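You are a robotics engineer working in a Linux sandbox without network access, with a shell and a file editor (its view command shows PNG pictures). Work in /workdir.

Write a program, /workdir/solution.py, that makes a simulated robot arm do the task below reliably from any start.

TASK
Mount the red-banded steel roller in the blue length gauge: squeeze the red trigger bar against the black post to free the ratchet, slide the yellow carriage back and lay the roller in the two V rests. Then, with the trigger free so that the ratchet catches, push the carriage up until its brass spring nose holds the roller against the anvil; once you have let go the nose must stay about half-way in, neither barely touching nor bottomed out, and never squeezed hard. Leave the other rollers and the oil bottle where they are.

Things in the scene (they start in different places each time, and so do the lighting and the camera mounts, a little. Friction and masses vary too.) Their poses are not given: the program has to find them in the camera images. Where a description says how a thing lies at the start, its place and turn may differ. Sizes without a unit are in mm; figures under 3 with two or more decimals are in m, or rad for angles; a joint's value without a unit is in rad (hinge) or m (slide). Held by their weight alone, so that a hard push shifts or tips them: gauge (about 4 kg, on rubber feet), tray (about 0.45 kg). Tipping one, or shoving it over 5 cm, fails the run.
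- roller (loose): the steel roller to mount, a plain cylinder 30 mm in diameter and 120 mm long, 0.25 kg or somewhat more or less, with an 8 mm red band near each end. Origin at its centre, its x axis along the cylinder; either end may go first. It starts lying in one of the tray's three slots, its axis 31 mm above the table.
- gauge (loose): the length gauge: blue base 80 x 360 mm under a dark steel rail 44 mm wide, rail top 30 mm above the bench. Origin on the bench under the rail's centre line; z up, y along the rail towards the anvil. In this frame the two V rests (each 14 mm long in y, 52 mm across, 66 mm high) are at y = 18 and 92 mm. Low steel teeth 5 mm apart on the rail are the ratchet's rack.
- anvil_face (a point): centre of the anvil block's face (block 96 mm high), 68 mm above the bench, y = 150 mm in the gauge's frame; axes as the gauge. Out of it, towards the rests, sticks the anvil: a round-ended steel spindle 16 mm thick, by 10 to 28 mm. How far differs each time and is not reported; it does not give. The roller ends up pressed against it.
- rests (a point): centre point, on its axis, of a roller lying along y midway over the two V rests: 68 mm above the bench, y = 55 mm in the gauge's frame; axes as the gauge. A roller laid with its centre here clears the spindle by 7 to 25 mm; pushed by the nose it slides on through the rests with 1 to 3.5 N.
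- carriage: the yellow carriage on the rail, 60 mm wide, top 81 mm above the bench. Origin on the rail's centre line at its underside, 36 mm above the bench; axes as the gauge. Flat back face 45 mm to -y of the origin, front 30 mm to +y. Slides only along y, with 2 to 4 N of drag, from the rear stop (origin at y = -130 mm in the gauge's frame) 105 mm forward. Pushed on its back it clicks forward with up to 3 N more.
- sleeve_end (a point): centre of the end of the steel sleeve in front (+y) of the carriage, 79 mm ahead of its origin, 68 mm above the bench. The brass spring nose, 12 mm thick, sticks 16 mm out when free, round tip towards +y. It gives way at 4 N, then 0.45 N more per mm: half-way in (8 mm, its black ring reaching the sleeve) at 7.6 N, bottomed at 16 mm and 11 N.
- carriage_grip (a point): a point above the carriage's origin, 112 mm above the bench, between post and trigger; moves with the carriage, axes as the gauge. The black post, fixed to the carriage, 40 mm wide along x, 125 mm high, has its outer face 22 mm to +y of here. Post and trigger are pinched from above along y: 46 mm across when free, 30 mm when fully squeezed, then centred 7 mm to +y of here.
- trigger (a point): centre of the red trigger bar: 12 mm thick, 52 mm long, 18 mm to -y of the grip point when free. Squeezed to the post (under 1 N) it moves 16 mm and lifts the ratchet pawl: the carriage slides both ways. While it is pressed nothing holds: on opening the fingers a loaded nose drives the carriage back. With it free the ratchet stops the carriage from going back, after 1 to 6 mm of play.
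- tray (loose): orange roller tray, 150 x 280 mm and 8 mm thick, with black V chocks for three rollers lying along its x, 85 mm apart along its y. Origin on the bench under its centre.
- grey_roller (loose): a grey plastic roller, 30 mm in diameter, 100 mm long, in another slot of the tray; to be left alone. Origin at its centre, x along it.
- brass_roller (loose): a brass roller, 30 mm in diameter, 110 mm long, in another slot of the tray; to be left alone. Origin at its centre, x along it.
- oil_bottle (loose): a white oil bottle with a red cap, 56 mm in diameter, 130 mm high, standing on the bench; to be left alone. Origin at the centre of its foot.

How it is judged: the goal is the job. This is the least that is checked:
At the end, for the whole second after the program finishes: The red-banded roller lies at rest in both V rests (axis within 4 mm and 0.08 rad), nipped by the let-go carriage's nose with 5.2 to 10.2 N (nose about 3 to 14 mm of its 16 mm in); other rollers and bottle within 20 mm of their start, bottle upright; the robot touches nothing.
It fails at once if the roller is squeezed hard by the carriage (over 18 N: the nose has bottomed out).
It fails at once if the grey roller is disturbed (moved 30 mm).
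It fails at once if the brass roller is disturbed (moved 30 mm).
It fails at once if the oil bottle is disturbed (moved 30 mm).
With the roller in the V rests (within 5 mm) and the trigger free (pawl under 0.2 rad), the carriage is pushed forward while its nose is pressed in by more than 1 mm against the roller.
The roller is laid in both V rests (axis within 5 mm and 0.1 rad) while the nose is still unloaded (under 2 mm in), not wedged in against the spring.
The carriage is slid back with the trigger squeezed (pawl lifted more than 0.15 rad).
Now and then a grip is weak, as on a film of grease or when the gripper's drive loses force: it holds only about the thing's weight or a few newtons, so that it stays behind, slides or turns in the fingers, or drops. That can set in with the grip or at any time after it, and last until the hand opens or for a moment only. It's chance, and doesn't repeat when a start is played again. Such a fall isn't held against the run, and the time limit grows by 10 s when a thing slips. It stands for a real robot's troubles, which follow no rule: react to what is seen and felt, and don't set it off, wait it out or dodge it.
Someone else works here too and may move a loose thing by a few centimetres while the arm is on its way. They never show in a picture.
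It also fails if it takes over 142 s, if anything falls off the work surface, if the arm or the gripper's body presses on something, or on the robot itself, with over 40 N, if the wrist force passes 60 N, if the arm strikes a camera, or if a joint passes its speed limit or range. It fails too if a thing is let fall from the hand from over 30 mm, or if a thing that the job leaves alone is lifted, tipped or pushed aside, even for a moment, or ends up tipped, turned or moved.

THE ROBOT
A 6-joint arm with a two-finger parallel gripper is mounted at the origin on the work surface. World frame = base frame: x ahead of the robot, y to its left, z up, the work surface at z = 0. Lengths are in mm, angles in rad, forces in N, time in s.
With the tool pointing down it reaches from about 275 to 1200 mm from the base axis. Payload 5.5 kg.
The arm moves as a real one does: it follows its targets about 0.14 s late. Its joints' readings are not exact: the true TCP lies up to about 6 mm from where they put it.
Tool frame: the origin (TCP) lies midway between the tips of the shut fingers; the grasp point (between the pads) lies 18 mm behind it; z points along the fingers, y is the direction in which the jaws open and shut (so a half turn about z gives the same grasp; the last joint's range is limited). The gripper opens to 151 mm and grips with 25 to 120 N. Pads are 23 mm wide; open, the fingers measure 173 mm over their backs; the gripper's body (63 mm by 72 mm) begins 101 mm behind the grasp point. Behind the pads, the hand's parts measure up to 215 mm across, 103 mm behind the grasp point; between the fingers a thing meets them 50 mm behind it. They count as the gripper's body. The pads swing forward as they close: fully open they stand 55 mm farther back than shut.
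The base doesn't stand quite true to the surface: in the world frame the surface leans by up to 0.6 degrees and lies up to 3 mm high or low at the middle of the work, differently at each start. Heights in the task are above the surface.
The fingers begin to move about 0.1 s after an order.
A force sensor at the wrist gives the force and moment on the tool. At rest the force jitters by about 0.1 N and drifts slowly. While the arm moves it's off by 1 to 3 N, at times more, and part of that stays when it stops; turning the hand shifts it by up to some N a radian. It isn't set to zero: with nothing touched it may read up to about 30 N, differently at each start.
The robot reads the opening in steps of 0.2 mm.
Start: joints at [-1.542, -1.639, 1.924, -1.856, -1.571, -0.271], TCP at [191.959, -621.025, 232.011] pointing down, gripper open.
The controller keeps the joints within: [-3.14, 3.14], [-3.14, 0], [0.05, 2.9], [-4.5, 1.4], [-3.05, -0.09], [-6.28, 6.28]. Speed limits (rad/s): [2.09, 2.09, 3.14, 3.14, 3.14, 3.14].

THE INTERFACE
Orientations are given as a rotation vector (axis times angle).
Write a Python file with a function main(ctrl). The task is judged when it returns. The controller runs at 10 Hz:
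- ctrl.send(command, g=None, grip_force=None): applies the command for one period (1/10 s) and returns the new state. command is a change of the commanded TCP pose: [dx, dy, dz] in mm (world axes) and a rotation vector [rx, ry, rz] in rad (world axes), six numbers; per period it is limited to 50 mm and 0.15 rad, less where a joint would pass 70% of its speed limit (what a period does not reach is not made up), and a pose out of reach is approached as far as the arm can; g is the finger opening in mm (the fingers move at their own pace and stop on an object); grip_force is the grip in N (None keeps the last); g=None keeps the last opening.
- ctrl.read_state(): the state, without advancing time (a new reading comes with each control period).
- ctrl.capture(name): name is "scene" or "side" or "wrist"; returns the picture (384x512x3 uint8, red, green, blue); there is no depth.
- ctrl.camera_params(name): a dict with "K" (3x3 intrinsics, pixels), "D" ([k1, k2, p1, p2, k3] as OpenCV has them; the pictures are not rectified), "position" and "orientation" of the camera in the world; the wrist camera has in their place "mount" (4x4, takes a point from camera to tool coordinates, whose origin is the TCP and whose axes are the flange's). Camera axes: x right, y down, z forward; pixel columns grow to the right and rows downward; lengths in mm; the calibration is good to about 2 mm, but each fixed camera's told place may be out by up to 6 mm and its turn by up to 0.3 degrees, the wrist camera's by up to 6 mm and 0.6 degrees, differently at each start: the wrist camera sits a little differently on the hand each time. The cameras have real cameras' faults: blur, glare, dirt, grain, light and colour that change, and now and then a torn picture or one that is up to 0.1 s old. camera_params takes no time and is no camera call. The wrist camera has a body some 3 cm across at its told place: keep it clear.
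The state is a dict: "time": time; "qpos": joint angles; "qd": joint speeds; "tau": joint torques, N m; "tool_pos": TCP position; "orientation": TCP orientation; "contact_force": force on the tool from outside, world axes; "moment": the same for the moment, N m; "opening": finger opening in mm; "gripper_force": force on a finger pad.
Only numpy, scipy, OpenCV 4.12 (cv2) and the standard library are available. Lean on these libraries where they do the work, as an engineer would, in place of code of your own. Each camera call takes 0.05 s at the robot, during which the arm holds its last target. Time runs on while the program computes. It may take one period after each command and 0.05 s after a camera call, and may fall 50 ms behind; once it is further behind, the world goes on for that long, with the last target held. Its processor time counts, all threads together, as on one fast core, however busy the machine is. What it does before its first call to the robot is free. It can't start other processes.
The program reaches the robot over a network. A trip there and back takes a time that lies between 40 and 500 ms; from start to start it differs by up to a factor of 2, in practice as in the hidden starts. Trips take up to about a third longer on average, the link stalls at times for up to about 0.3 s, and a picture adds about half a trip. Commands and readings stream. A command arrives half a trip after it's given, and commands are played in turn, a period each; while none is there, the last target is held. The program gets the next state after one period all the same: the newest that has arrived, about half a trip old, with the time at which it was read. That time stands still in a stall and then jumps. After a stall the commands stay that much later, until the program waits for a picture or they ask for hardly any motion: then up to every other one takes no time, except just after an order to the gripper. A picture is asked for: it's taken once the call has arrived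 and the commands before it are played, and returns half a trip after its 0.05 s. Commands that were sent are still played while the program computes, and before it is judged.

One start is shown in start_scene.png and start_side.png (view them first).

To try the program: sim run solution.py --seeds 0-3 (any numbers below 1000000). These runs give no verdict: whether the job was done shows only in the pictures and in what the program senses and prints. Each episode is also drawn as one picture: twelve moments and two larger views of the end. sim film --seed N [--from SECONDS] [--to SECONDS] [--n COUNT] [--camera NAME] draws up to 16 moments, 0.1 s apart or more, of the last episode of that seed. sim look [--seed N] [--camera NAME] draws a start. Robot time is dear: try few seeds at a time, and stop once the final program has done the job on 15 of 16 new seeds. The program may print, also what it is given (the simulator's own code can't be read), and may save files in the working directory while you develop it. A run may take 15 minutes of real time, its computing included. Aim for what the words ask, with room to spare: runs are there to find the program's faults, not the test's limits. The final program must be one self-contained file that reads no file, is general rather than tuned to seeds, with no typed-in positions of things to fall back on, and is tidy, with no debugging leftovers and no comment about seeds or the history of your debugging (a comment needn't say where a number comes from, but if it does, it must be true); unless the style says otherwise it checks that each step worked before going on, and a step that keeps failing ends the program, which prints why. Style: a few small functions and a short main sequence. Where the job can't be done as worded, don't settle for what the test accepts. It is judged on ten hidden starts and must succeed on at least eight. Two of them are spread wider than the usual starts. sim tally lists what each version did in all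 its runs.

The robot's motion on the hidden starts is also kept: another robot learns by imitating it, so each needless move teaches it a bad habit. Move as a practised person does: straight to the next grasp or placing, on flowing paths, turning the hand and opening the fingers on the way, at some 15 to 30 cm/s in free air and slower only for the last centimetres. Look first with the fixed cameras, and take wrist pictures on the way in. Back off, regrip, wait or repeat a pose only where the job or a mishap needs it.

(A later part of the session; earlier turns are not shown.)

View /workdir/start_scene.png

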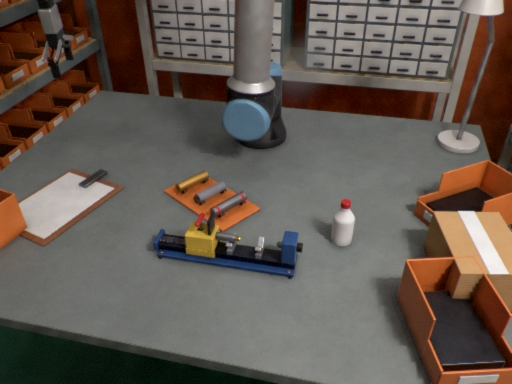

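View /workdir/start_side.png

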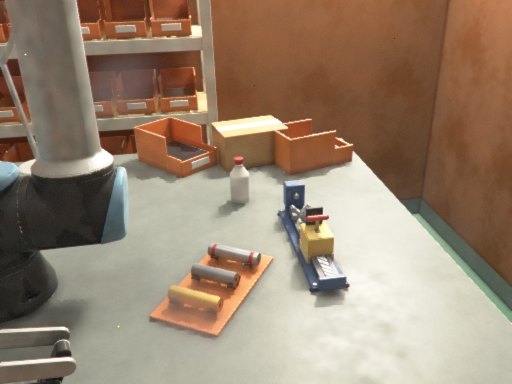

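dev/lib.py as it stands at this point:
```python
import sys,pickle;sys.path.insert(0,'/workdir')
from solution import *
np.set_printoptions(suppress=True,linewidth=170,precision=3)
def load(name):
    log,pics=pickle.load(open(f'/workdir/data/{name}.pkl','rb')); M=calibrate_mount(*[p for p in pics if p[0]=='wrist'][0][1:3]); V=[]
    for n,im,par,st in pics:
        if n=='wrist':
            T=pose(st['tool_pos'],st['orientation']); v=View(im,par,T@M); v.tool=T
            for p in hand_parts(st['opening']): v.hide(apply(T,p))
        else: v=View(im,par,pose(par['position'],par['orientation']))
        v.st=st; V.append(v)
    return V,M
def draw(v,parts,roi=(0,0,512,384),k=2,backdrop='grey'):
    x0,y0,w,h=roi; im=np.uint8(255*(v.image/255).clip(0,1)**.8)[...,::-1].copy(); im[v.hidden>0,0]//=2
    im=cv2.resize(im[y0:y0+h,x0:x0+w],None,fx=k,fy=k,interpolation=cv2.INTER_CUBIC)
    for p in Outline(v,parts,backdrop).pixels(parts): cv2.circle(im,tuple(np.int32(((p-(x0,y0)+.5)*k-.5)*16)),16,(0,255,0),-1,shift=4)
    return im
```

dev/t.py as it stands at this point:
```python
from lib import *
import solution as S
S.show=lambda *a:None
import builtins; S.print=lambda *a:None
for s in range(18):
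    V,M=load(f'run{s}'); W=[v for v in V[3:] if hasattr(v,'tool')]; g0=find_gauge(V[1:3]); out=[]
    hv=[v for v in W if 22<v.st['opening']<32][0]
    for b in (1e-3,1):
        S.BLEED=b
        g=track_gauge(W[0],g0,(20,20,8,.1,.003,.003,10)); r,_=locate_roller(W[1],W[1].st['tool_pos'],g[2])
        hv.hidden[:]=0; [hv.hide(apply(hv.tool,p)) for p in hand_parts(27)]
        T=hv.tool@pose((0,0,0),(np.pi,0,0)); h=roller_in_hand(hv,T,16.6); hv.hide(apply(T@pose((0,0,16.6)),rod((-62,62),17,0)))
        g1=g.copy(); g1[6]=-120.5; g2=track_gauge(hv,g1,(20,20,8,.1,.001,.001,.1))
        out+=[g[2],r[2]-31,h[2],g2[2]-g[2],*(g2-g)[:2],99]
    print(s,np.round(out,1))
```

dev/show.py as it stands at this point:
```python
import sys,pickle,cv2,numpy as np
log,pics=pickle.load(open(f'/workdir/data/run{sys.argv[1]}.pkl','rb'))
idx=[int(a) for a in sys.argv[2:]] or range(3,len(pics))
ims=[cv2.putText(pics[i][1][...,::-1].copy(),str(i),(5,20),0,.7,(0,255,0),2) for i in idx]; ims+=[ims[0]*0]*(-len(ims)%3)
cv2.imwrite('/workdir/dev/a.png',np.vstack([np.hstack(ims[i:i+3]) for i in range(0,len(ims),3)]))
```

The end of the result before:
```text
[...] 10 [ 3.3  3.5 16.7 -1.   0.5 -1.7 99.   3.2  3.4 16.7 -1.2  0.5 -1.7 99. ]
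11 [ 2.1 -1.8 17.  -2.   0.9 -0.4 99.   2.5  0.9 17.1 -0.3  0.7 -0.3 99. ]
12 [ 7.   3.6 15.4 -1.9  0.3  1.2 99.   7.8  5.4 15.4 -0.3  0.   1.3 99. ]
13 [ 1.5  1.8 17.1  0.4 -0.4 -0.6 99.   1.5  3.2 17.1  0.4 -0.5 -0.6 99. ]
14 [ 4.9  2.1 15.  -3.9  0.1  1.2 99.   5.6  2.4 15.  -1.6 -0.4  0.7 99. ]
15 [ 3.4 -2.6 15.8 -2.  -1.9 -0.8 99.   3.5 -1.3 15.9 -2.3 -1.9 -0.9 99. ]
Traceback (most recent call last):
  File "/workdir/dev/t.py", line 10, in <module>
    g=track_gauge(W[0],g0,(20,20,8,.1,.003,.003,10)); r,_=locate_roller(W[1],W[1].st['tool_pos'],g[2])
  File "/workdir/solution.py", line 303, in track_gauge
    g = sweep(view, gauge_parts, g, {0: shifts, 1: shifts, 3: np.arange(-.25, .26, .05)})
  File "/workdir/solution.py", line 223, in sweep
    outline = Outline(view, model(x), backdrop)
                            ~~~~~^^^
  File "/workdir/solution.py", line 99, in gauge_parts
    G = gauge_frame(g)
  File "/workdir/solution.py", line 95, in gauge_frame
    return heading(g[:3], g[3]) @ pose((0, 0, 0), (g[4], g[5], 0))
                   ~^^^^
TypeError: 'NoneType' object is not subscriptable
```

```bash
cd /workdir; cat > dev/t.py <<'E'
from lib import *
V,M=load('run16')
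for i in (1,3): find_gauge(V[i:i+2])
V,M=load('run17'); g=find_gauge(V[1:3]); track_gauge(V[3],g,(20,20,8,.1,.003,.003,10))
E
python3 dev/t.py; python3 dev/show.py 16 1 2 3 4
```

View /workdir/dev/a.png

```text
fixed [663.153 -72.478  -0.068  -0.052   0.      0.    -79.771] base:0.58 rail:0.22 stop:0.95 anvil:0.74 body:0.16 right skirt:0.77 sleeve:0.20 nose:0.12
fixed [662.327 -72.146  -0.041  -0.05    0.     -0.    -44.017] base:0.62 rail:0.40 stop:0.90 anvil:0.68 body:0.97 right skirt:0.93 sleeve:0.60 post:1.00 nose:0.88
fixed [701.291 -20.844  -0.194  -0.029   0.      0.    -44.866] base:0.65 rail:0.35 stop:0.86 anvil:0.72 body:1.00 right skirt:1.00 sleeve:0.89 post:1.00 nose:0.88
gauge [699.532 -23.292   0.724  -0.046   0.     -0.    -45.018] base:0.53 rail:0.45 stop:0.77 anvil:0.55 body:0.78 right skirt:0.93 sleeve:0.75 post:0.63 nose:0.94
```

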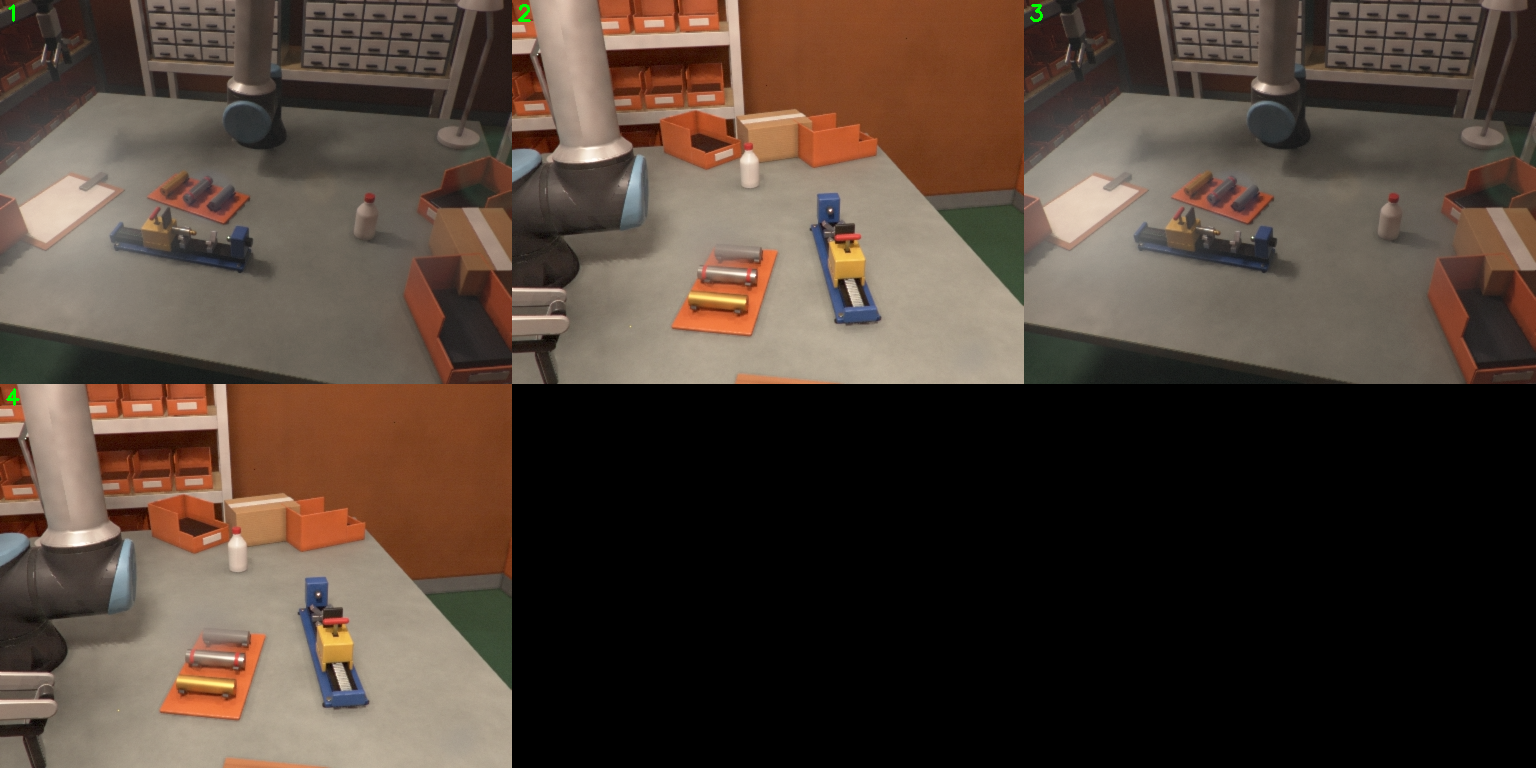

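```bash
cd /workdir; cat solution.py; ls data
```

```text
"""Mount the red-banded roller in the length gauge (lengths in mm, angles in rad)."""
import itertools

import cv2
import numpy as np
from scipy.ndimage import gaussian_filter1d
from scipy.optimize import least_squares
from scipy.spatial.transform import Rotation

FAST, NEAR, SLOW, TURN = 270, 130, 45, 1.1   # mm/s, and rad/s for the hand
TRAVEL = 150          # TCP height that clears the post and the bottle
OPEN_SLIDE = -120     # carriage position for loading
LAY_Y = 53            # where the roller's centre is laid along the gauge
PUSH_TILT = 0.72      # the hand leans back so that its camera sees the nose
PUSH_DEPTH = 11.5     # nose travel to push to: the ratchet gives 1 to 6 mm back
BLEED = 1
FIRST_STOP = -83      # carriage position that is safe even with the longest spindle


class Failed(Exception):
    """A step cannot be completed."""


# ---------------------------------------------------------------- geometry

def pose(position, rotvec=(0, 0, 0)):
    T = np.eye(4)
    T[:3, :3], T[:3, 3] = cv2.Rodrigues(np.array(rotvec, float))[0], position
    return T


def heading(position, yaw, pitch=0.0):
    """Frame whose x axis points towards `yaw` and rises by `pitch`."""
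    return pose(position, (0, 0, yaw)) @ pose((0, 0, 0), (0, -pitch, 0))


def apply(T, points):
    return np.asarray(points, float) @ T[:3, :3].T + T[:3, 3]


def wrap(angle, period=2 * np.pi):
    return (angle + period / 2) % period - period / 2


def box(x, y, z):
    return np.array(list(itertools.product(x, y, z)), float)


def bevelled(corners, bevel):
    inward = -bevel * np.sign(corners - corners.mean(0))
    return np.vstack([corners + inward * (1 - axis) for axis in np.eye(3)])


def rod(stations, radii, axis, centre=(0, 0, 0)):
    """Vertices of a solid of revolution about the x (0) or y (1) axis."""
    a = np.linspace(0, 2 * np.pi, 20, endpoint=False)
    rings = [np.c_[np.full(20, s), r * np.cos(a), r * np.sin(a)]
             for s, r in zip(stations, np.broadcast_to(radii, len(stations)))]
    return np.vstack(rings)[:, [axis, 1 - axis, 2]] + centre


# Things are made of named convex parts: (colour, painting layer, vertices).
HUE = {"grey": (0, 0, 0), "blue": (-.4, -.1, .5), "yellow": (.35, .25, -.6), "red": (.66, -.35, -.31),
       "orange": (.5, -.1, -.4), "brass": (.4, .08, -.48), "unknown": (np.nan,) * 3}
GAUGE = {"base": ("blue", 0, box((-40.3, 40.3), (-178.6, 185), (5.5, 9))),
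         "rail": ("grey", 1, box((-22, 22), (-178, 178), (23, 30))),
         "anvil's reflection": ("unknown", 1.5, box((-23, 23), (135, 160), (30, 31))),
         "stop": ("blue", 2, box((-29, 29), (-189.4, -179), (28, 38.5))),
         "anvil": ("blue", 2, bevelled(box((-25.5, 25.5), (150, 184.3), (26, 96)), 2.6))}
CARRIAGE = {"body": ("yellow", 3, bevelled(box((-30, 30), (-45, 30), (34.7, 81)), 3)),
            "left skirt": ("yellow", 2, box((-30, -24), (-45, 30), (17, 40))),
            "right skirt": ("yellow", 2, box((24, 30), (-45, 30), (17, 40))),
            "sleeve": ("grey", 3, rod((30, 79), 9.8, 1, (0, 0, 68))),
            "post": ("grey", 4, box((-20, 20), (14.5, 21.5), (81, 125))),
            "trigger's play": ("unknown", 5, bevelled(box((-27, 27), (-25, -3), (106, 120)), 4))}
NOSE = rod((79, 89, 92, 94.2, 95), (6, 6, 5.2, 3, .5), 1, (0, 0, 68))
TRAY = {"tray": ("orange", 0, box((-75, 75), (-140, 140), (0, 8)))}
ROLLER = {"end 1": ("grey", 3, rod((-60, -50.5), 15, 0)), "band 1": ("red", 3, rod((-50.5, -42.5), 15.4, 0)),
          "barrel": ("grey", 3, rod((-42.5, 42.5), 15, 0)),
          "band 2": ("red", 3, rod((42.5, 50.5), 15.4, 0)), "end 2": ("grey", 3, rod((50.5, 60), 15, 0))}
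# Outline of one half of the fully open hand, as segments in the tool frame.
HAND = np.array([[[12.2, -85.0, -89.9], [11.7, -85.5, -63.2]], [[12.3, -85.0, -57.9], [12.3, -78.1, -59.1]],
                 [[10.6, -75.4, -58.5], [-8.3, -75.4, -58.3]], [[-10.3, -75.4, -59.2], [-10.4, -75.4, -65.0]],
                 [[15.6, -58.5, -108.0], [13.0, -13.6, -119.4]], [[9.7, -8.0, -126.3], [5.0, -8.4, -125.0]],
                 [[10.9, -7.8, -127.6], [11.4, -2.3, -128.3]]])
MOUNT_BIAS = (1, 0, -2.7)   # where the wrist camera sits on average, from its told place


def placed(parts, T):
    return {name: (colour, layer, apply(T, vertices)) for name, (colour, layer, vertices) in parts.items()}


def gauge_frame(g):
    """A gauge is (x, y, z, yaw, lean x, lean y, carriage position)."""
    return heading(g[:3], g[3]) @ pose((0, 0, 0), (g[4], g[5], 0))


def gauge_parts(g, nose_in=0.0):
    G = gauge_frame(g)
    C = G @ pose((0, g[6], 0))
    nose = np.maximum(NOSE - (0, nose_in, 0), (-np.inf, 79, 0))
    return {**placed(GAUGE, G), **placed({**CARRIAGE, "nose": ("brass", 3, nose)}, C)}


def hand_parts(opening):
    """Bodies that enclose the hand's fingers, links and body, in the tool frame."""
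    gap = opening / 2 - 1
    tip = np.sqrt(6400 - min(gap, 76) ** 2) - 81
    pad = box((-13, 13), (gap, gap + 12), (tip, tip - 45))
    links = np.vstack([box((-15, 15), (gap + 4, gap + 44), (tip - 36,)), box((-18, 18), (5, 50), (-135,))])
    return [part * (1, side, 1) for part in (pad, links) for side in (-1, 1)] + [box((-30, 13), (-40, 40), (-123, -150))]


def roller_parts(r):
    """A roller is (x, y, z, yaw, pitch)."""
    return placed(ROLLER, heading(r[:3], r[3], r[4]))


# ---------------------------------------------------------------- vision

class View:
    """A picture, balanced so that the bench is mid grey, and its camera."""

    def __init__(self, image, params, T):
        self.K, self.D, self.T = np.array(params["K"]), np.array(params["D"]), T
        sample = image[::6, ::6].reshape(-1, 3).astype(np.float32) + 1
        tint = np.log(sample) - np.log(sample).mean(1, keepdims=True)
        tint, bench = tint[(sample.min(1) > 25) & (sample.max(1) < 252)], np.zeros(3)
        for radius in (.4, .25, .15, .1):
            close = np.linalg.norm(tint - bench, axis=1) < radius
            bench = np.median(tint[close], 0) if close.any() else bench
        self.image = image * (np.exp(-bench) * 110 / np.median(sample)).astype(np.float32)
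        self.hidden = np.zeros(image.shape[:2], np.uint8)

    def hide(self, vertices):
        """Ignore whatever lies behind a convex body."""
        cv2.fillConvexPoly(self.hidden, cv2.convexHull(np.int32(self.project(vertices))), 1)

    def project(self, points):
        c = (points - self.T[:3, 3]) @ self.T[:3, :3]
        x = c[..., :2] / np.maximum(c[..., 2:], 1)
        r2 = np.minimum((x * x).sum(-1, keepdims=True), 2)
        return x * (1 + r2 * (self.D[0] + r2 * self.D[1])) * self.K[[0, 1], [0, 1]] + self.K[:2, 2]

    def on_plane(self, pixels, z):
        x = cv2.undistortPoints(np.reshape(pixels, (-1, 1, 2)).astype(float), self.K, self.D)[:, 0]
        rays = np.c_[x, np.ones(len(x))] @ self.T[:3, :3].T
        return self.T[:3, 3] + rays * (z - self.T[2, 3]) / rays[:, 2:]

    def colour(self, name, blur):
        """Map of how strongly each pixel shows a colour."""
        r, g, b = cv2.split(cv2.GaussianBlur(self.image, (0, 0), blur))
        score = {"blue": b - r, "yellow": g - b - abs(r - g), "red": r - g - 1.5 * np.maximum(g - b, 0),
                 "any": np.maximum(abs(r - g), abs(r - b))}[name]
        return score / ((r + g + b) / 3 + 30)


def sample(image, pixels):
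    return cv2.remap(image, pixels.astype(np.float32), None, cv2.INTER_LINEAR, borderMode=cv2.BORDER_REPLICATE)


def normals(tangents):
    return tangents[:, ::-1] * (1, -1) / (np.linalg.norm(tangents, axis=1, keepdims=True) + 1e-9)


def find_edges(view, pixels, normal, contrast, reach):
    """Strongest fall of `contrast` along each normal: (found, where)."""
    t = np.arange(-reach - 2, reach + 2.1, .5)
    profile = (sample(view.image, pixels[:, None] + t[:, None] * normal[:, None]) * contrast[:, None]).sum(2)
    fall = -2 * gaussian_filter1d(profile, 1.6, axis=1, order=1)
    k = (fall * np.exp(-.5 * (t / reach) ** 2))[:, 3:-3].argmax(1) + 3
    before, peak, after = (fall[np.arange(len(k)), k + i] for i in (-1, 0, 1))
    shift = t[k] + .25 * np.clip((before - after) / np.minimum(before - 2 * peak + after, -1e-6), -2, 2)
    return (peak > 2.5) & (abs(shift) < reach), pixels + shift[:, None] * normal


class Outline:
    """Points on the visible colour boundaries of a model."""

    def __init__(self, view, parts, backdrop):
        self.view, solids = view, list(parts.values())
        height, width = view.image.shape[:2]
        labels = np.full((height, width), len(parts), np.uint8)
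        first = np.cumsum([0] + [len(part[2]) for part in solids])
        uv, rows = view.project(np.vstack([part[2] for part in solids])), []
        order = [(layer, -np.linalg.norm(v.mean(0) - view.T[:3, 3]), i) for i, (_, layer, v) in enumerate(solids)]
        for _, _, i in sorted(order):
            hull = first[i] + cv2.convexHull(uv[first[i]:first[i + 1]].astype(np.float32), returnPoints=False)[:, 0]
            cv2.fillConvexPoly(labels, np.int32(uv[hull] * 16), i, shift=4)
            hull = np.r_[hull, hull[0]]
            run = np.r_[0, np.cumsum(np.linalg.norm(np.diff(uv[hull], axis=0), axis=1))]
            t = np.interp(np.arange(1, run[-1], 3), run, np.arange(len(hull)))
            k = t.astype(int)
            rows.append(np.c_[np.full(len(k), i), hull[k], hull[k + 1], t - k])
        rows = np.vstack(rows)
        part, self.a, self.b = rows[:, :3].T.astype(int)
        self.f = rows[:, 3:]
        pixels, normal = self.pixels(parts), normals(uv[self.b] - uv[self.a])
        labels[view.hidden > 0] = len(parts)
        inner, outer = (labels[tuple(np.rint(pixels + d * normal).clip(0, (width - 1, height - 1)).astype(int).T[::-1])]
                        for d in (-1.5, 2))
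        hues = np.array([HUE[p[0]] for p in solids] + [HUE[backdrop]])
        contrast = hues[part] - hues[outer]
        keep = (inner == part) & (abs(contrast).sum(1) > 0) & ((pixels > 3) & (pixels < (width - 4, height - 4))).all(1)
        self.a, self.b, self.f, self.normal = self.a[keep], self.b[keep], self.f[keep], normal[keep]
        self.contrast = contrast[keep] / np.linalg.norm(contrast[keep], axis=1, keepdims=True)
        self.part, self.outer = part[keep], outer[keep]
        self.bleed = 1.0 * hues[self.part].any(1) - hues[self.outer].any(1)   # which way colour would spread

    def pixels(self, parts):
        vertices = np.vstack([part[2] for part in parts.values()])
        return self.view.project(vertices[self.a] * (1 - self.f) + vertices[self.b] * self.f)


def slopes(outline, model, x):
    """The outline's pixels and their derivatives by the model's parameters."""
    pixels = outline.pixels(model(x))
    return pixels, np.stack([outline.pixels(model(x + d)) - pixels for d in np.eye(len(x)) * 1e-4], -1) / 1e-4


def sweep(view, model, x, offsets, backdrop="grey"):
    """Best match of the model over a grid of offsets, given as {parameter: values}."""
    outline = Outline(view, model(x), backdrop)
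    if len(outline.f) < 10:
        return x
    steps = np.zeros((np.prod([len(v) for v in offsets.values()]), len(x)))
    steps[:, list(offsets)] = list(itertools.product(*offsets.values()))
    some = slice(None, None, 1 + len(outline.f) // 130)
    pixels, J = (a[some] for a in slopes(outline, model, x))
    pixels = pixels + (steps @ J.reshape(-1, len(x)).T).reshape(len(steps), -1, 2)
    image, across = cv2.GaussianBlur(view.image, (0, 0), 1.5), 3.5 * outline.normal[some]
    step = np.einsum("nkc,kc->nk", sample(image, pixels - across) - sample(image, pixels + across),
                     outline.contrast[some].astype(np.float32))
    return x + steps[(step.clip(-20, 20).mean(1) - .01 * np.linalg.norm(steps, axis=1)).argmax()]


def fit(view, model, x, spread, reaches=(10, 6, 4, 3), backdrop="grey", prior=None):
    """Fit a model's outline to the picture: (parameters, share of each part's outline that matches)."""
    prior, spread = x if prior is None else prior, np.array(spread, float)
    for reach in reaches:
        parts = model(x)
        outline = Outline(view, parts, backdrop)
        if len(outline.f) < 10:
            return x, dict.fromkeys(parts, 0)
        pixels, J = slopes(outline, model, x)
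        found, edge = find_edges(view, pixels, outline.normal, outline.contrast, reach)
        # One more unknown takes up how far all the colours bleed or shrink in this light.
        A = np.c_[np.einsum("nc,ncp->np", outline.normal, J) * spread, BLEED * outline.bleed]
        miss, step = ((pixels - edge) * outline.normal).sum(1), np.zeros(len(x) + 1)
        for scale in np.linspace(reach / 2, reach / 5, 8):   # reweighting drops stray edges
            weighted = A.T * found / (scale ** 2 + (miss + A @ step) ** 2)
            step = -np.linalg.solve(weighted @ A + 8 * np.eye(len(step)),
                                    weighted @ miss + 8 * np.r_[(x - prior) / spread, 0])
        x = x + spread * step[:-1]
    good = found & (abs(miss + A @ step) < 1.5)
    borders = ((outline.part == i) | (outline.outer == i) for i in range(len(parts)))
    return x, {name: good[mine].sum() / max(mine.sum(), 8) for name, mine in zip(parts, borders)}


def calibrate_mount(image, params):
    """Where the wrist camera really sits, from the outline of the open hand; None if unclear."""
    segments = np.concatenate([HAND, HAND[:, ::-1] * (1, -1, 1)])
    points = np.linspace(segments[:, 0], segments[:, 1], 8).reshape(-1, 3)
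    along = np.tile(segments[:, 1] - segments[:, 0], (8, 1)) / 100
    view, spread, x = View(image, params, None), np.repeat([3.5, .005], 3), np.zeros(6)

    def project(x, points=points):
        view.T = pose(MOUNT_BIAS) @ params["mount"] @ pose(x[:3], x[3:])
        return view.project(points)

    for reach in (25, 16, 10, 5, 3):
        normal = normals(project(x, points + along) - project(x))
        found, edge = find_edges(view, project(x), normal, np.full(points.shape, -.58), reach)
        x = least_squares(lambda x: np.r_[((project(x) - edge) * normal).sum(1)[found] * 4 / reach, x / spread],
                          x, loss="soft_l1", x_scale=spread, max_nfev=10).x
    good = found & (np.linalg.norm(project(x) - edge, axis=1) < 1.2)
    return view.T if good.mean() > .7 else None


def find_gauge(views):
    """Rough gauge pose from where the fixed cameras both see the carriage and the anvil block."""
    grid = np.stack(np.meshgrid(np.arange(250., 1100, 5), np.arange(-650., 650, 5)), -1)

    def seen(colour, z):
        points = np.dstack([grid, np.full(grid.shape[:2], z)])
        maps = [sample(v.colour(colour, 1.5), v.project(points)).clip(0, .6) for v in views]
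        return cv2.GaussianBlur(np.min(maps, 0), (0, 0), 3)

    carriage = grid.reshape(-1, 2)[seen("yellow", 55).argmax()]
    within = abs(np.linalg.norm(grid - carriage, axis=2) - 245) < 75
    anvil = grid.reshape(-1, 2)[(seen("blue", 72) * within).argmax()]
    length = np.linalg.norm(anvil - carriage)
    axis = (anvil - carriage) / length
< truncated lines 294-311 >
..., rim = 2.5, 24
    xs, ys = (np.arange(c - d, c + d, cell) for c, d in zip(centre, np.add(reach, rim * cell)))
    pixels = view.project(np.dstack(np.broadcast_arrays(xs[None], ys[:, None], z + 9.)))
    inside = (abs(pixels - (256, 192)) < (256, 192)).all(2)
    red, tinted = (sample(view.colour(name, .7), pixels) * inside for name in ("red", "any"))
    best = (-np.inf, None)
    for yaw in np.arange(0, np.pi, np.pi / 36):
        c, s = np.cos(yaw), np.sin(yaw)
        dy, dx = np.mgrid[-4:5, -4:5] * cell
        kernel = np.exp(-((dx * c + dy * s) / 2.5) ** 2 - ((dy * c - dx * s) / 8) ** 2)
        band, steel = (cv2.filter2D(m, -1, kernel / kernel.sum()) for m in (red, tinted))

        def at(m, along):
            i, j = rim + round(along * s / cell), rim + round(along * c / cell)
            return m[i:i + len(ys) - 2 * rim, j:j + len(xs) - 2 * rim]

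        ends = [at(band, 47 * e) - np.maximum(at(band, 36 * e), .5 * at(band, 56 * e)) for e in (-1, 1)]
        score = np.minimum(*ends) - .4 * np.max([at(steel, along) for along in (-30, -15, 0, 15, 30)], 0)
        i, j = np.unravel_index(score.argmax(), score.shape)
        if score[i, j] > best[0]:
            best = score[i, j], np.array([xs[j + rim], ys[i + rim], z, yaw, 0])
    return best


def in_slot(view, spot, bench):
    """The roller's pose from the tray's outline, if it lies in a slot near `spot`; else None."""
    def frame(t):
        return heading((*spot[:2], bench), spot[3] + t[3]) @ pose(t[:3])

    def tray(t):
        return placed(TRAY, frame(t))

    across = np.add.outer((-85, 0, 85), np.arange(-8, 9, 4)).ravel()
    t = sweep(view, tray, np.zeros(4), {0: np.arange(-32, 33, 4), 1: across, 3: np.arange(-.15, .16, .03)})
    t, match = fit(view, tray, t, (20, 20, 8, .1), (14, 8, 4, 3))
    show("tray", t, match)
    if match["tray"] < .55:
        return None
    r = np.r_[apply(frame(t), (-t[0], -85 * round(t[1] / 85), 31)), spot[3] + t[3], 0]
    x, match = fit(view, lambda x: placed(ROLLER, heading(r[:3], r[3]) @ pose((*x, 0))), np.zeros(2), (8, 1),
                   (6, 4, 3), "orange")
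    show("slot", x, match)
    r[:3] = apply(heading(r[:3], r[3]), (*x, 0))
    return r if bands(match) > .5 and abs(x[1]) < 3 else None


def locate_roller(view, near, bench):
    """The loose roller as seen from above, and how far up the pads to take it; None if unseen."""
    score, spot = max((banded_spot(view, bench + z, near[:2], (110, 110)) for z in (15, 31, 50, 68)),
                      key=lambda spot: spot[0])
    print("spot", score, spot)
    if score < .1:
        return None
    r = in_slot(view, banded_spot(view, bench + 31, spot[:2], (20, 20))[1], bench)
    if r is not None:
        return r, 17
    r = sweep(view, roller_parts, spot, {0: np.arange(-6, 7, 2), 1: np.arange(-6, 7, 2), 3: np.arange(-.15, .16, .03)})
    r, match = fit(view, roller_parts, r, (10, 10, 15, .2, .03), (6, 4, 3, 3))
    show("loose", r, match)
    return (r, 10) if bands(match) > .4 else None


def bands(match):
    return min(match["band 1"], match["band 2"])


def roller_in_hand(view, tool, depth):
    """(along, across, above the TCP, pitch) of the held roller; None if unclear."""
    def model(h):
        return placed(ROLLER, tool @ heading(h[:3], 0, h[3]))

    grasped = np.array([0, 0, depth, 0])
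    h, match = fit(view, model, grasped, (3, 1, 3, .01), (5, 3, 3))
    show(f"held {depth:.1f}", h, match)
    if bands(match) < .45:
        h = sweep(view, model, grasped, {0: np.arange(-30, 31, 2), 2: np.arange(-18, 7, 3), 3: np.arange(-.6, .61, .1)})
        h, match = fit(view, model, h, (10, 1, 10, .06), (6, 4, 3, 3), prior=grasped)
        show(f"slipped {depth:.1f}", h, match)
    return h if bands(match) >= .45 else None


def read_nose(view, g, roller_y):
    """(gauge, roller position, nose travel) with the roller in the rests, else None; a gap is negative travel."""
    def model(x):
        seat = gauge_frame(x) @ heading((x[8], x[7], 68), np.pi / 2)
        return {**gauge_parts(x, max(x[6] + 155 - x[7], 0)), **placed(ROLLER, seat)}

    x = sweep(view, model, np.r_[g, roller_y, 0], {6: np.arange(-8, 9, 2), 7: np.arange(-20, 21, 2)})
    x, match = fit(view, model, x, (3, 1, 3, .01, .006, .006, 8, 8, 3), (6, 4, 3, 3))
    show(f"nose {x[6] + 155 - x[7]:.1f}", x, match)
    if match["band 1"] < .5 or match["body"] < .5 or abs(x[8]) > 3:
        return None
    return x[:7], x[7], x[6] + 155 - x[7]


def show(name, x, match):
    print(name, x.round(3), " ".join(f"{k}:{v:.2f}" for k, v in match.items() if v > 0))


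# ---------------------------------------------------------------- the arm

class Arm:
    """Moves the hand through poses (x, y, z, yaw, tilt); the camera is on the side yaw points to."""

    def __init__(self, ctrl):
        self.ctrl, self.state, self.mount = ctrl, ctrl.read_state(), None
        x_axis = Rotation.from_rotvec(self.state["orientation"]).apply((1, 0, 0))
        self.at = np.r_[self.state["tool_pos"], np.arctan2(x_axis[1], x_axis[0]), 0]

    def step(self, to, opening=None, force=None):
        old, new = (heading(p[:3], p[3], p[4])[:3, :3] for p in (self.at, to))
        turn = Rotation.from_matrix(new @ old.T).as_rotvec()
        self.state = self.ctrl.send(np.r_[to[:3] - self.at[:3], turn], opening, force)
        self.at = np.array(to)

    def hold(self, periods, opening=None, force=None):
        for _ in range(periods):
            self.step(self.at, opening, force)

    def move(self, *legs, opening=None, stop=lambda state: False):
        """Flow through (pose, speed) legs with rounded corners; False if `stop` cut it short."""
        poses, times = [self.at], [0]
        for target, speed in legs:
            change = np.subtract(target, poses[-1])
            change[3] = wrap(change[3])
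            poses.append(poses[-1] + change)
            times.append(times[-1] + max(np.linalg.norm(change[:3]) / speed, np.hypot(*change[3:]) / TURN, .01))
        ticks = np.arange(-2, np.ceil(times[-1] * 10) + 4) / 10
        path = [np.convolve(np.interp(ticks, times, axis), (.2, .3, .3, .2), "valid") for axis in np.transpose(poses)]
        for point in np.transpose(path):
            self.step(point, opening)
            if stop(self.state):
                return False
        return True

    def feel(self, *legs, limit=20, opening=None):
        """Move, but if the wrist force jumps go back to where that happened and return False."""
        zero = np.array(self.state["contact_force"])
        start = self.at
        if self.move(*legs, opening=opening, stop=lambda s: np.linalg.norm(s["contact_force"] - zero) > limit):
            return True
        self.move((start, NEAR))
        return False

    def grip(self, opening, force):
        """Close the fingers and wait until they have stopped."""
        self.hold(4, opening, force)
        for _ in range(15):
            before = self.state
            self.hold(1)
            still = self.state["time"] > before["time"] and abs(self.state["opening"] - before["opening"]) < .5
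            if still and self.state["opening"] < 45:
                return

    def fixed_views(self):
        views = []
        for name in ("scene", "side"):
            params = self.ctrl.camera_params(name)
            views.append(View(self.ctrl.capture(name), params, pose(params["position"], params["orientation"])))
        return views

    def look(self):
        """A wrist picture, once the arm has caught up with its target."""
        self.hold(3)
        image = self.ctrl.capture("wrist")
        self.state = self.ctrl.read_state()
        tool = pose(self.state["tool_pos"], self.state["orientation"])
        view = View(image, self.ctrl.camera_params("wrist"), tool @ self.mount)
        for part in hand_parts(self.state["opening"]):
            view.hide(apply(tool, part))
        return view


def holding(state):
    return 22 < state["opening"] < 34


def on_gauge(g, y, z, turn=0.0, tilt=0.0):
    """Hand pose over the rail's centre line."""
    return np.r_[apply(gauge_frame(g), (0, y, z)), g[3] + turn, tilt]


def behind(g, slide, z=62):
    """Hand pose whose shut fingertips touch the back of a carriage at `slide`."""
    return on_gauge(g, slide - 45 - 11.5 * np.cos(PUSH_TILT), z, np.pi / 2, PUSH_TILT)


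def raised(hand, z):
    return np.r_[hand[:2], z, hand[3:]]


def attempt(why, action, tries=4):
    """Repeat `action` until it gives a result."""
    for _ in range(tries):
        result = action()
        if result is not None:
            return result
    raise Failed(why)


# ---------------------------------------------------------------- the job

def spot_roller(views):
    """Rough roller pose from whichever picture shows it best; None if none does."""
    score, r = max((banded_spot(view, 31, (650, 0), (380, 520)) for view in views), key=lambda spot: spot[0])
    print("spot", score, r.round(2))
    return r if score > .1 else None


def survey(arm):
    """Calibrate the wrist camera, then find the gauge and the roller with the fixed cameras."""
    def both():
        views = arm.fixed_views()
        g, r = find_gauge(views), spot_roller(views)
        return None if g is None or r is None else (g, r)

    arm.mount = attempt("the wrist camera does not show the fingers clearly",
                        lambda: calibrate_mount(arm.ctrl.capture("wrist"), arm.ctrl.camera_params("wrist")))
    return attempt("the gauge or the roller is not to be seen", both)


def open_gauge(arm, g):
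    """Squeeze the trigger and slide the carriage back. Returns the gauge, or None if that failed."""
    arm.move((on_gauge(g, g[6] + 7, 165), FAST), opening=80)
    g[:] = attempt("the gauge is not to be seen from above", lambda: track_gauge(arm.look(), g, (20, 20, 8, .1, .003, .003, 10)))
    y = g[6] + 7
    if not arm.feel((on_gauge(g, y, 140), NEAR), (on_gauge(g, y, 110), NEAR), (on_gauge(g, y, 94), 2 * SLOW)):
        return None
    arm.grip(26, 30)
    print("pinch", arm.state["opening"], arm.state["gripper_force"])
    zero, axis = np.array(arm.state["contact_force"]), gauge_frame(g)[:3, 1]

    def stuck(state):
        return state["opening"] > 34 or (state["contact_force"] - zero) @ axis > 15

    pinched = arm.state["gripper_force"] > 1 and not stuck(arm.state)
    slid = pinched and arm.move((on_gauge(g, OPEN_SLIDE + 7, 94), NEAR), stop=stuck)
    arm.hold(1)
    arm.hold(3, 72)
    if not slid:
        g[6] = apply(np.linalg.inv(gauge_frame(g)), arm.state["tool_pos"])[1] - 7
        arm.move((raised(arm.at, TRAVEL), NEAR))
        return None
    g[6] = OPEN_SLIDE - .5
    return g


def pick(arm, g, r):
    """Grasp the roller. Returns how far above the TCP it is held, or None."""
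    def along(r, rise):
        yaw = g[3] + np.pi / 4 + wrap(r[3] - g[3] - np.pi / 4, np.pi)
        return np.r_[r[:2], r[2] + rise, yaw, 0]

    arm.move((raised(arm.at, TRAVEL), NEAR), (raised(along(r, 0), TRAVEL), FAST), (along(r, 85), FAST), opening=72)
    r[:], depth = attempt("the roller is not to be seen from above", lambda: locate_roller(arm.look(), r, g[2]))
    if not arm.feel((along(r, 40), NEAR), (along(r, 0), NEAR), (along(r, -depth), 2 * SLOW), opening=62):
        return None
    arm.grip(10, 60)
    print("grip", arm.state["opening"], arm.state["gripper_force"])
    return r[2] - arm.state["tool_pos"][2] if holding(arm.state) else None


def lay(arm, g, depth):
    """Carry the roller to the V rests and let go. False if it was lost on the way."""
    over = on_gauge(g, 75, 110, np.pi / 2)
    if not arm.move((raised(arm.at, arm.at[2] + 30), NEAR), (raised(arm.at, TRAVEL), FAST),
                    (raised(over, TRAVEL), FAST), (over, FAST), stop=lambda state: not holding(state)):
        return False

    def measure():
        view, tool = arm.look(), heading(arm.at[:3], arm.at[3])
        if not holding(arm.state):
            return False
        h = roller_in_hand(view, tool, depth)
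        if h is None:
            return None
        view.hide(apply(tool @ heading(h[:3], 0, h[3]), rod((-62, 62), 17, 0)))
        seen = track_gauge(view, g, (20, 20, .1, .1, .001, .001, .1))
        return None if seen is None else (seen, h)

    result = attempt("the held roller or the rests are not to be seen", measure)
    if not result:
        return False
    g[:], h = result
    tilt = -h[3] if abs(h[3]) > .12 else 0
    along, _, up = apply(heading((0, 0, 0), 0, tilt), (h[0], 0, min(depth, h[2] + 1)))

    def over_seat(gap):
        return on_gauge(g, LAY_Y - along, 68 + gap - up, np.pi / 2, tilt)

    arm.move((over_seat(35), NEAR), (over_seat(12), NEAR), (over_seat(2), SLOW))
    arm.hold(1)
    arm.hold(3, 55)
    return True


def load_roller(arm, g, r):
    """Move the roller into the rests and go behind the carriage. Returns the nose reading, or None."""
    depth = pick(arm, g, r)
    if depth is not None and lay(arm, g, depth):
        arm.move((raised(arm.at, TRAVEL), FAST), (behind(g, g[6] - 20, TRAVEL), FAST), opening=55)
        for _ in range(2):
            reading = read_nose(arm.look(), g, LAY_Y)
            if reading is not None:
                return reading
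    print("LOST")
    arm.hold(3, 72)
    arm.move((raised(arm.at, TRAVEL), NEAR))
    r[:] = attempt("the roller is lost", lambda: spot_roller(arm.fixed_views() + [arm.look()]))
    return None


def nip(arm, g, roller_y):
    """Push the carriage up until the nose is PUSH_DEPTH in, then let go. Returns the nose reading."""
    def read():
        return attempt("the nose and the roller are not to be seen", lambda: read_nose(arm.look(), g, roller_y))

    slide = max(FIRST_STOP, g[6])
    arm.move((behind(g, g[6] - 12, 85), FAST), (behind(g, g[6] - 6), NEAR), (behind(g, slide), SLOW), opening=0)
    for _ in range(4):
        g[6], roller_y = slide, max(roller_y, slide + 150)
        _, roller_y, travel = read()
        if travel > PUSH_DEPTH - 1:
            break
        slide += PUSH_DEPTH - max(travel, 0)
        arm.move((behind(g, slide), SLOW / 2))
        if travel > 2.5:
            break
    g[6] = slide - 3.5
    arm.move((behind(g, slide - 10), SLOW), (behind(g, slide - 25, TRAVEL), FAST))
    return read()


def main(ctrl):
    arm = Arm(ctrl)
    try:
        gauge, roller = survey(arm)
        attempt("the carriage does not slide back", lambda: open_gauge(arm, gauge))
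        gauge, roller_y, _ = attempt("the roller does not get into the rests", lambda: load_roller(arm, gauge, roller))
        print(nip(arm, gauge, roller_y))
    except Failed as why:
        print("Stopped:", why)
run0.pkl
run1.pkl
run10.pkl
run11.pkl
run12.pkl
run13.pkl
run14.pkl
run15.pkl
run16.pkl
run17.pkl
run2.pkl
run3.pkl
run4.pkl
run5.pkl
run6.pkl
run7.pkl
run8.pkl
run9.pkl
start0.pkl
start1.pkl
start10.pkl
start11.pkl
start12.pkl
start13.pkl
start14.pkl
start15.pkl
start2.pkl
start3.pkl
start4.pkl
start5.pkl
start6.pkl
start7.pkl
start8.pkl
start9.pkl
survey1.pkl
touch1.pkl
```

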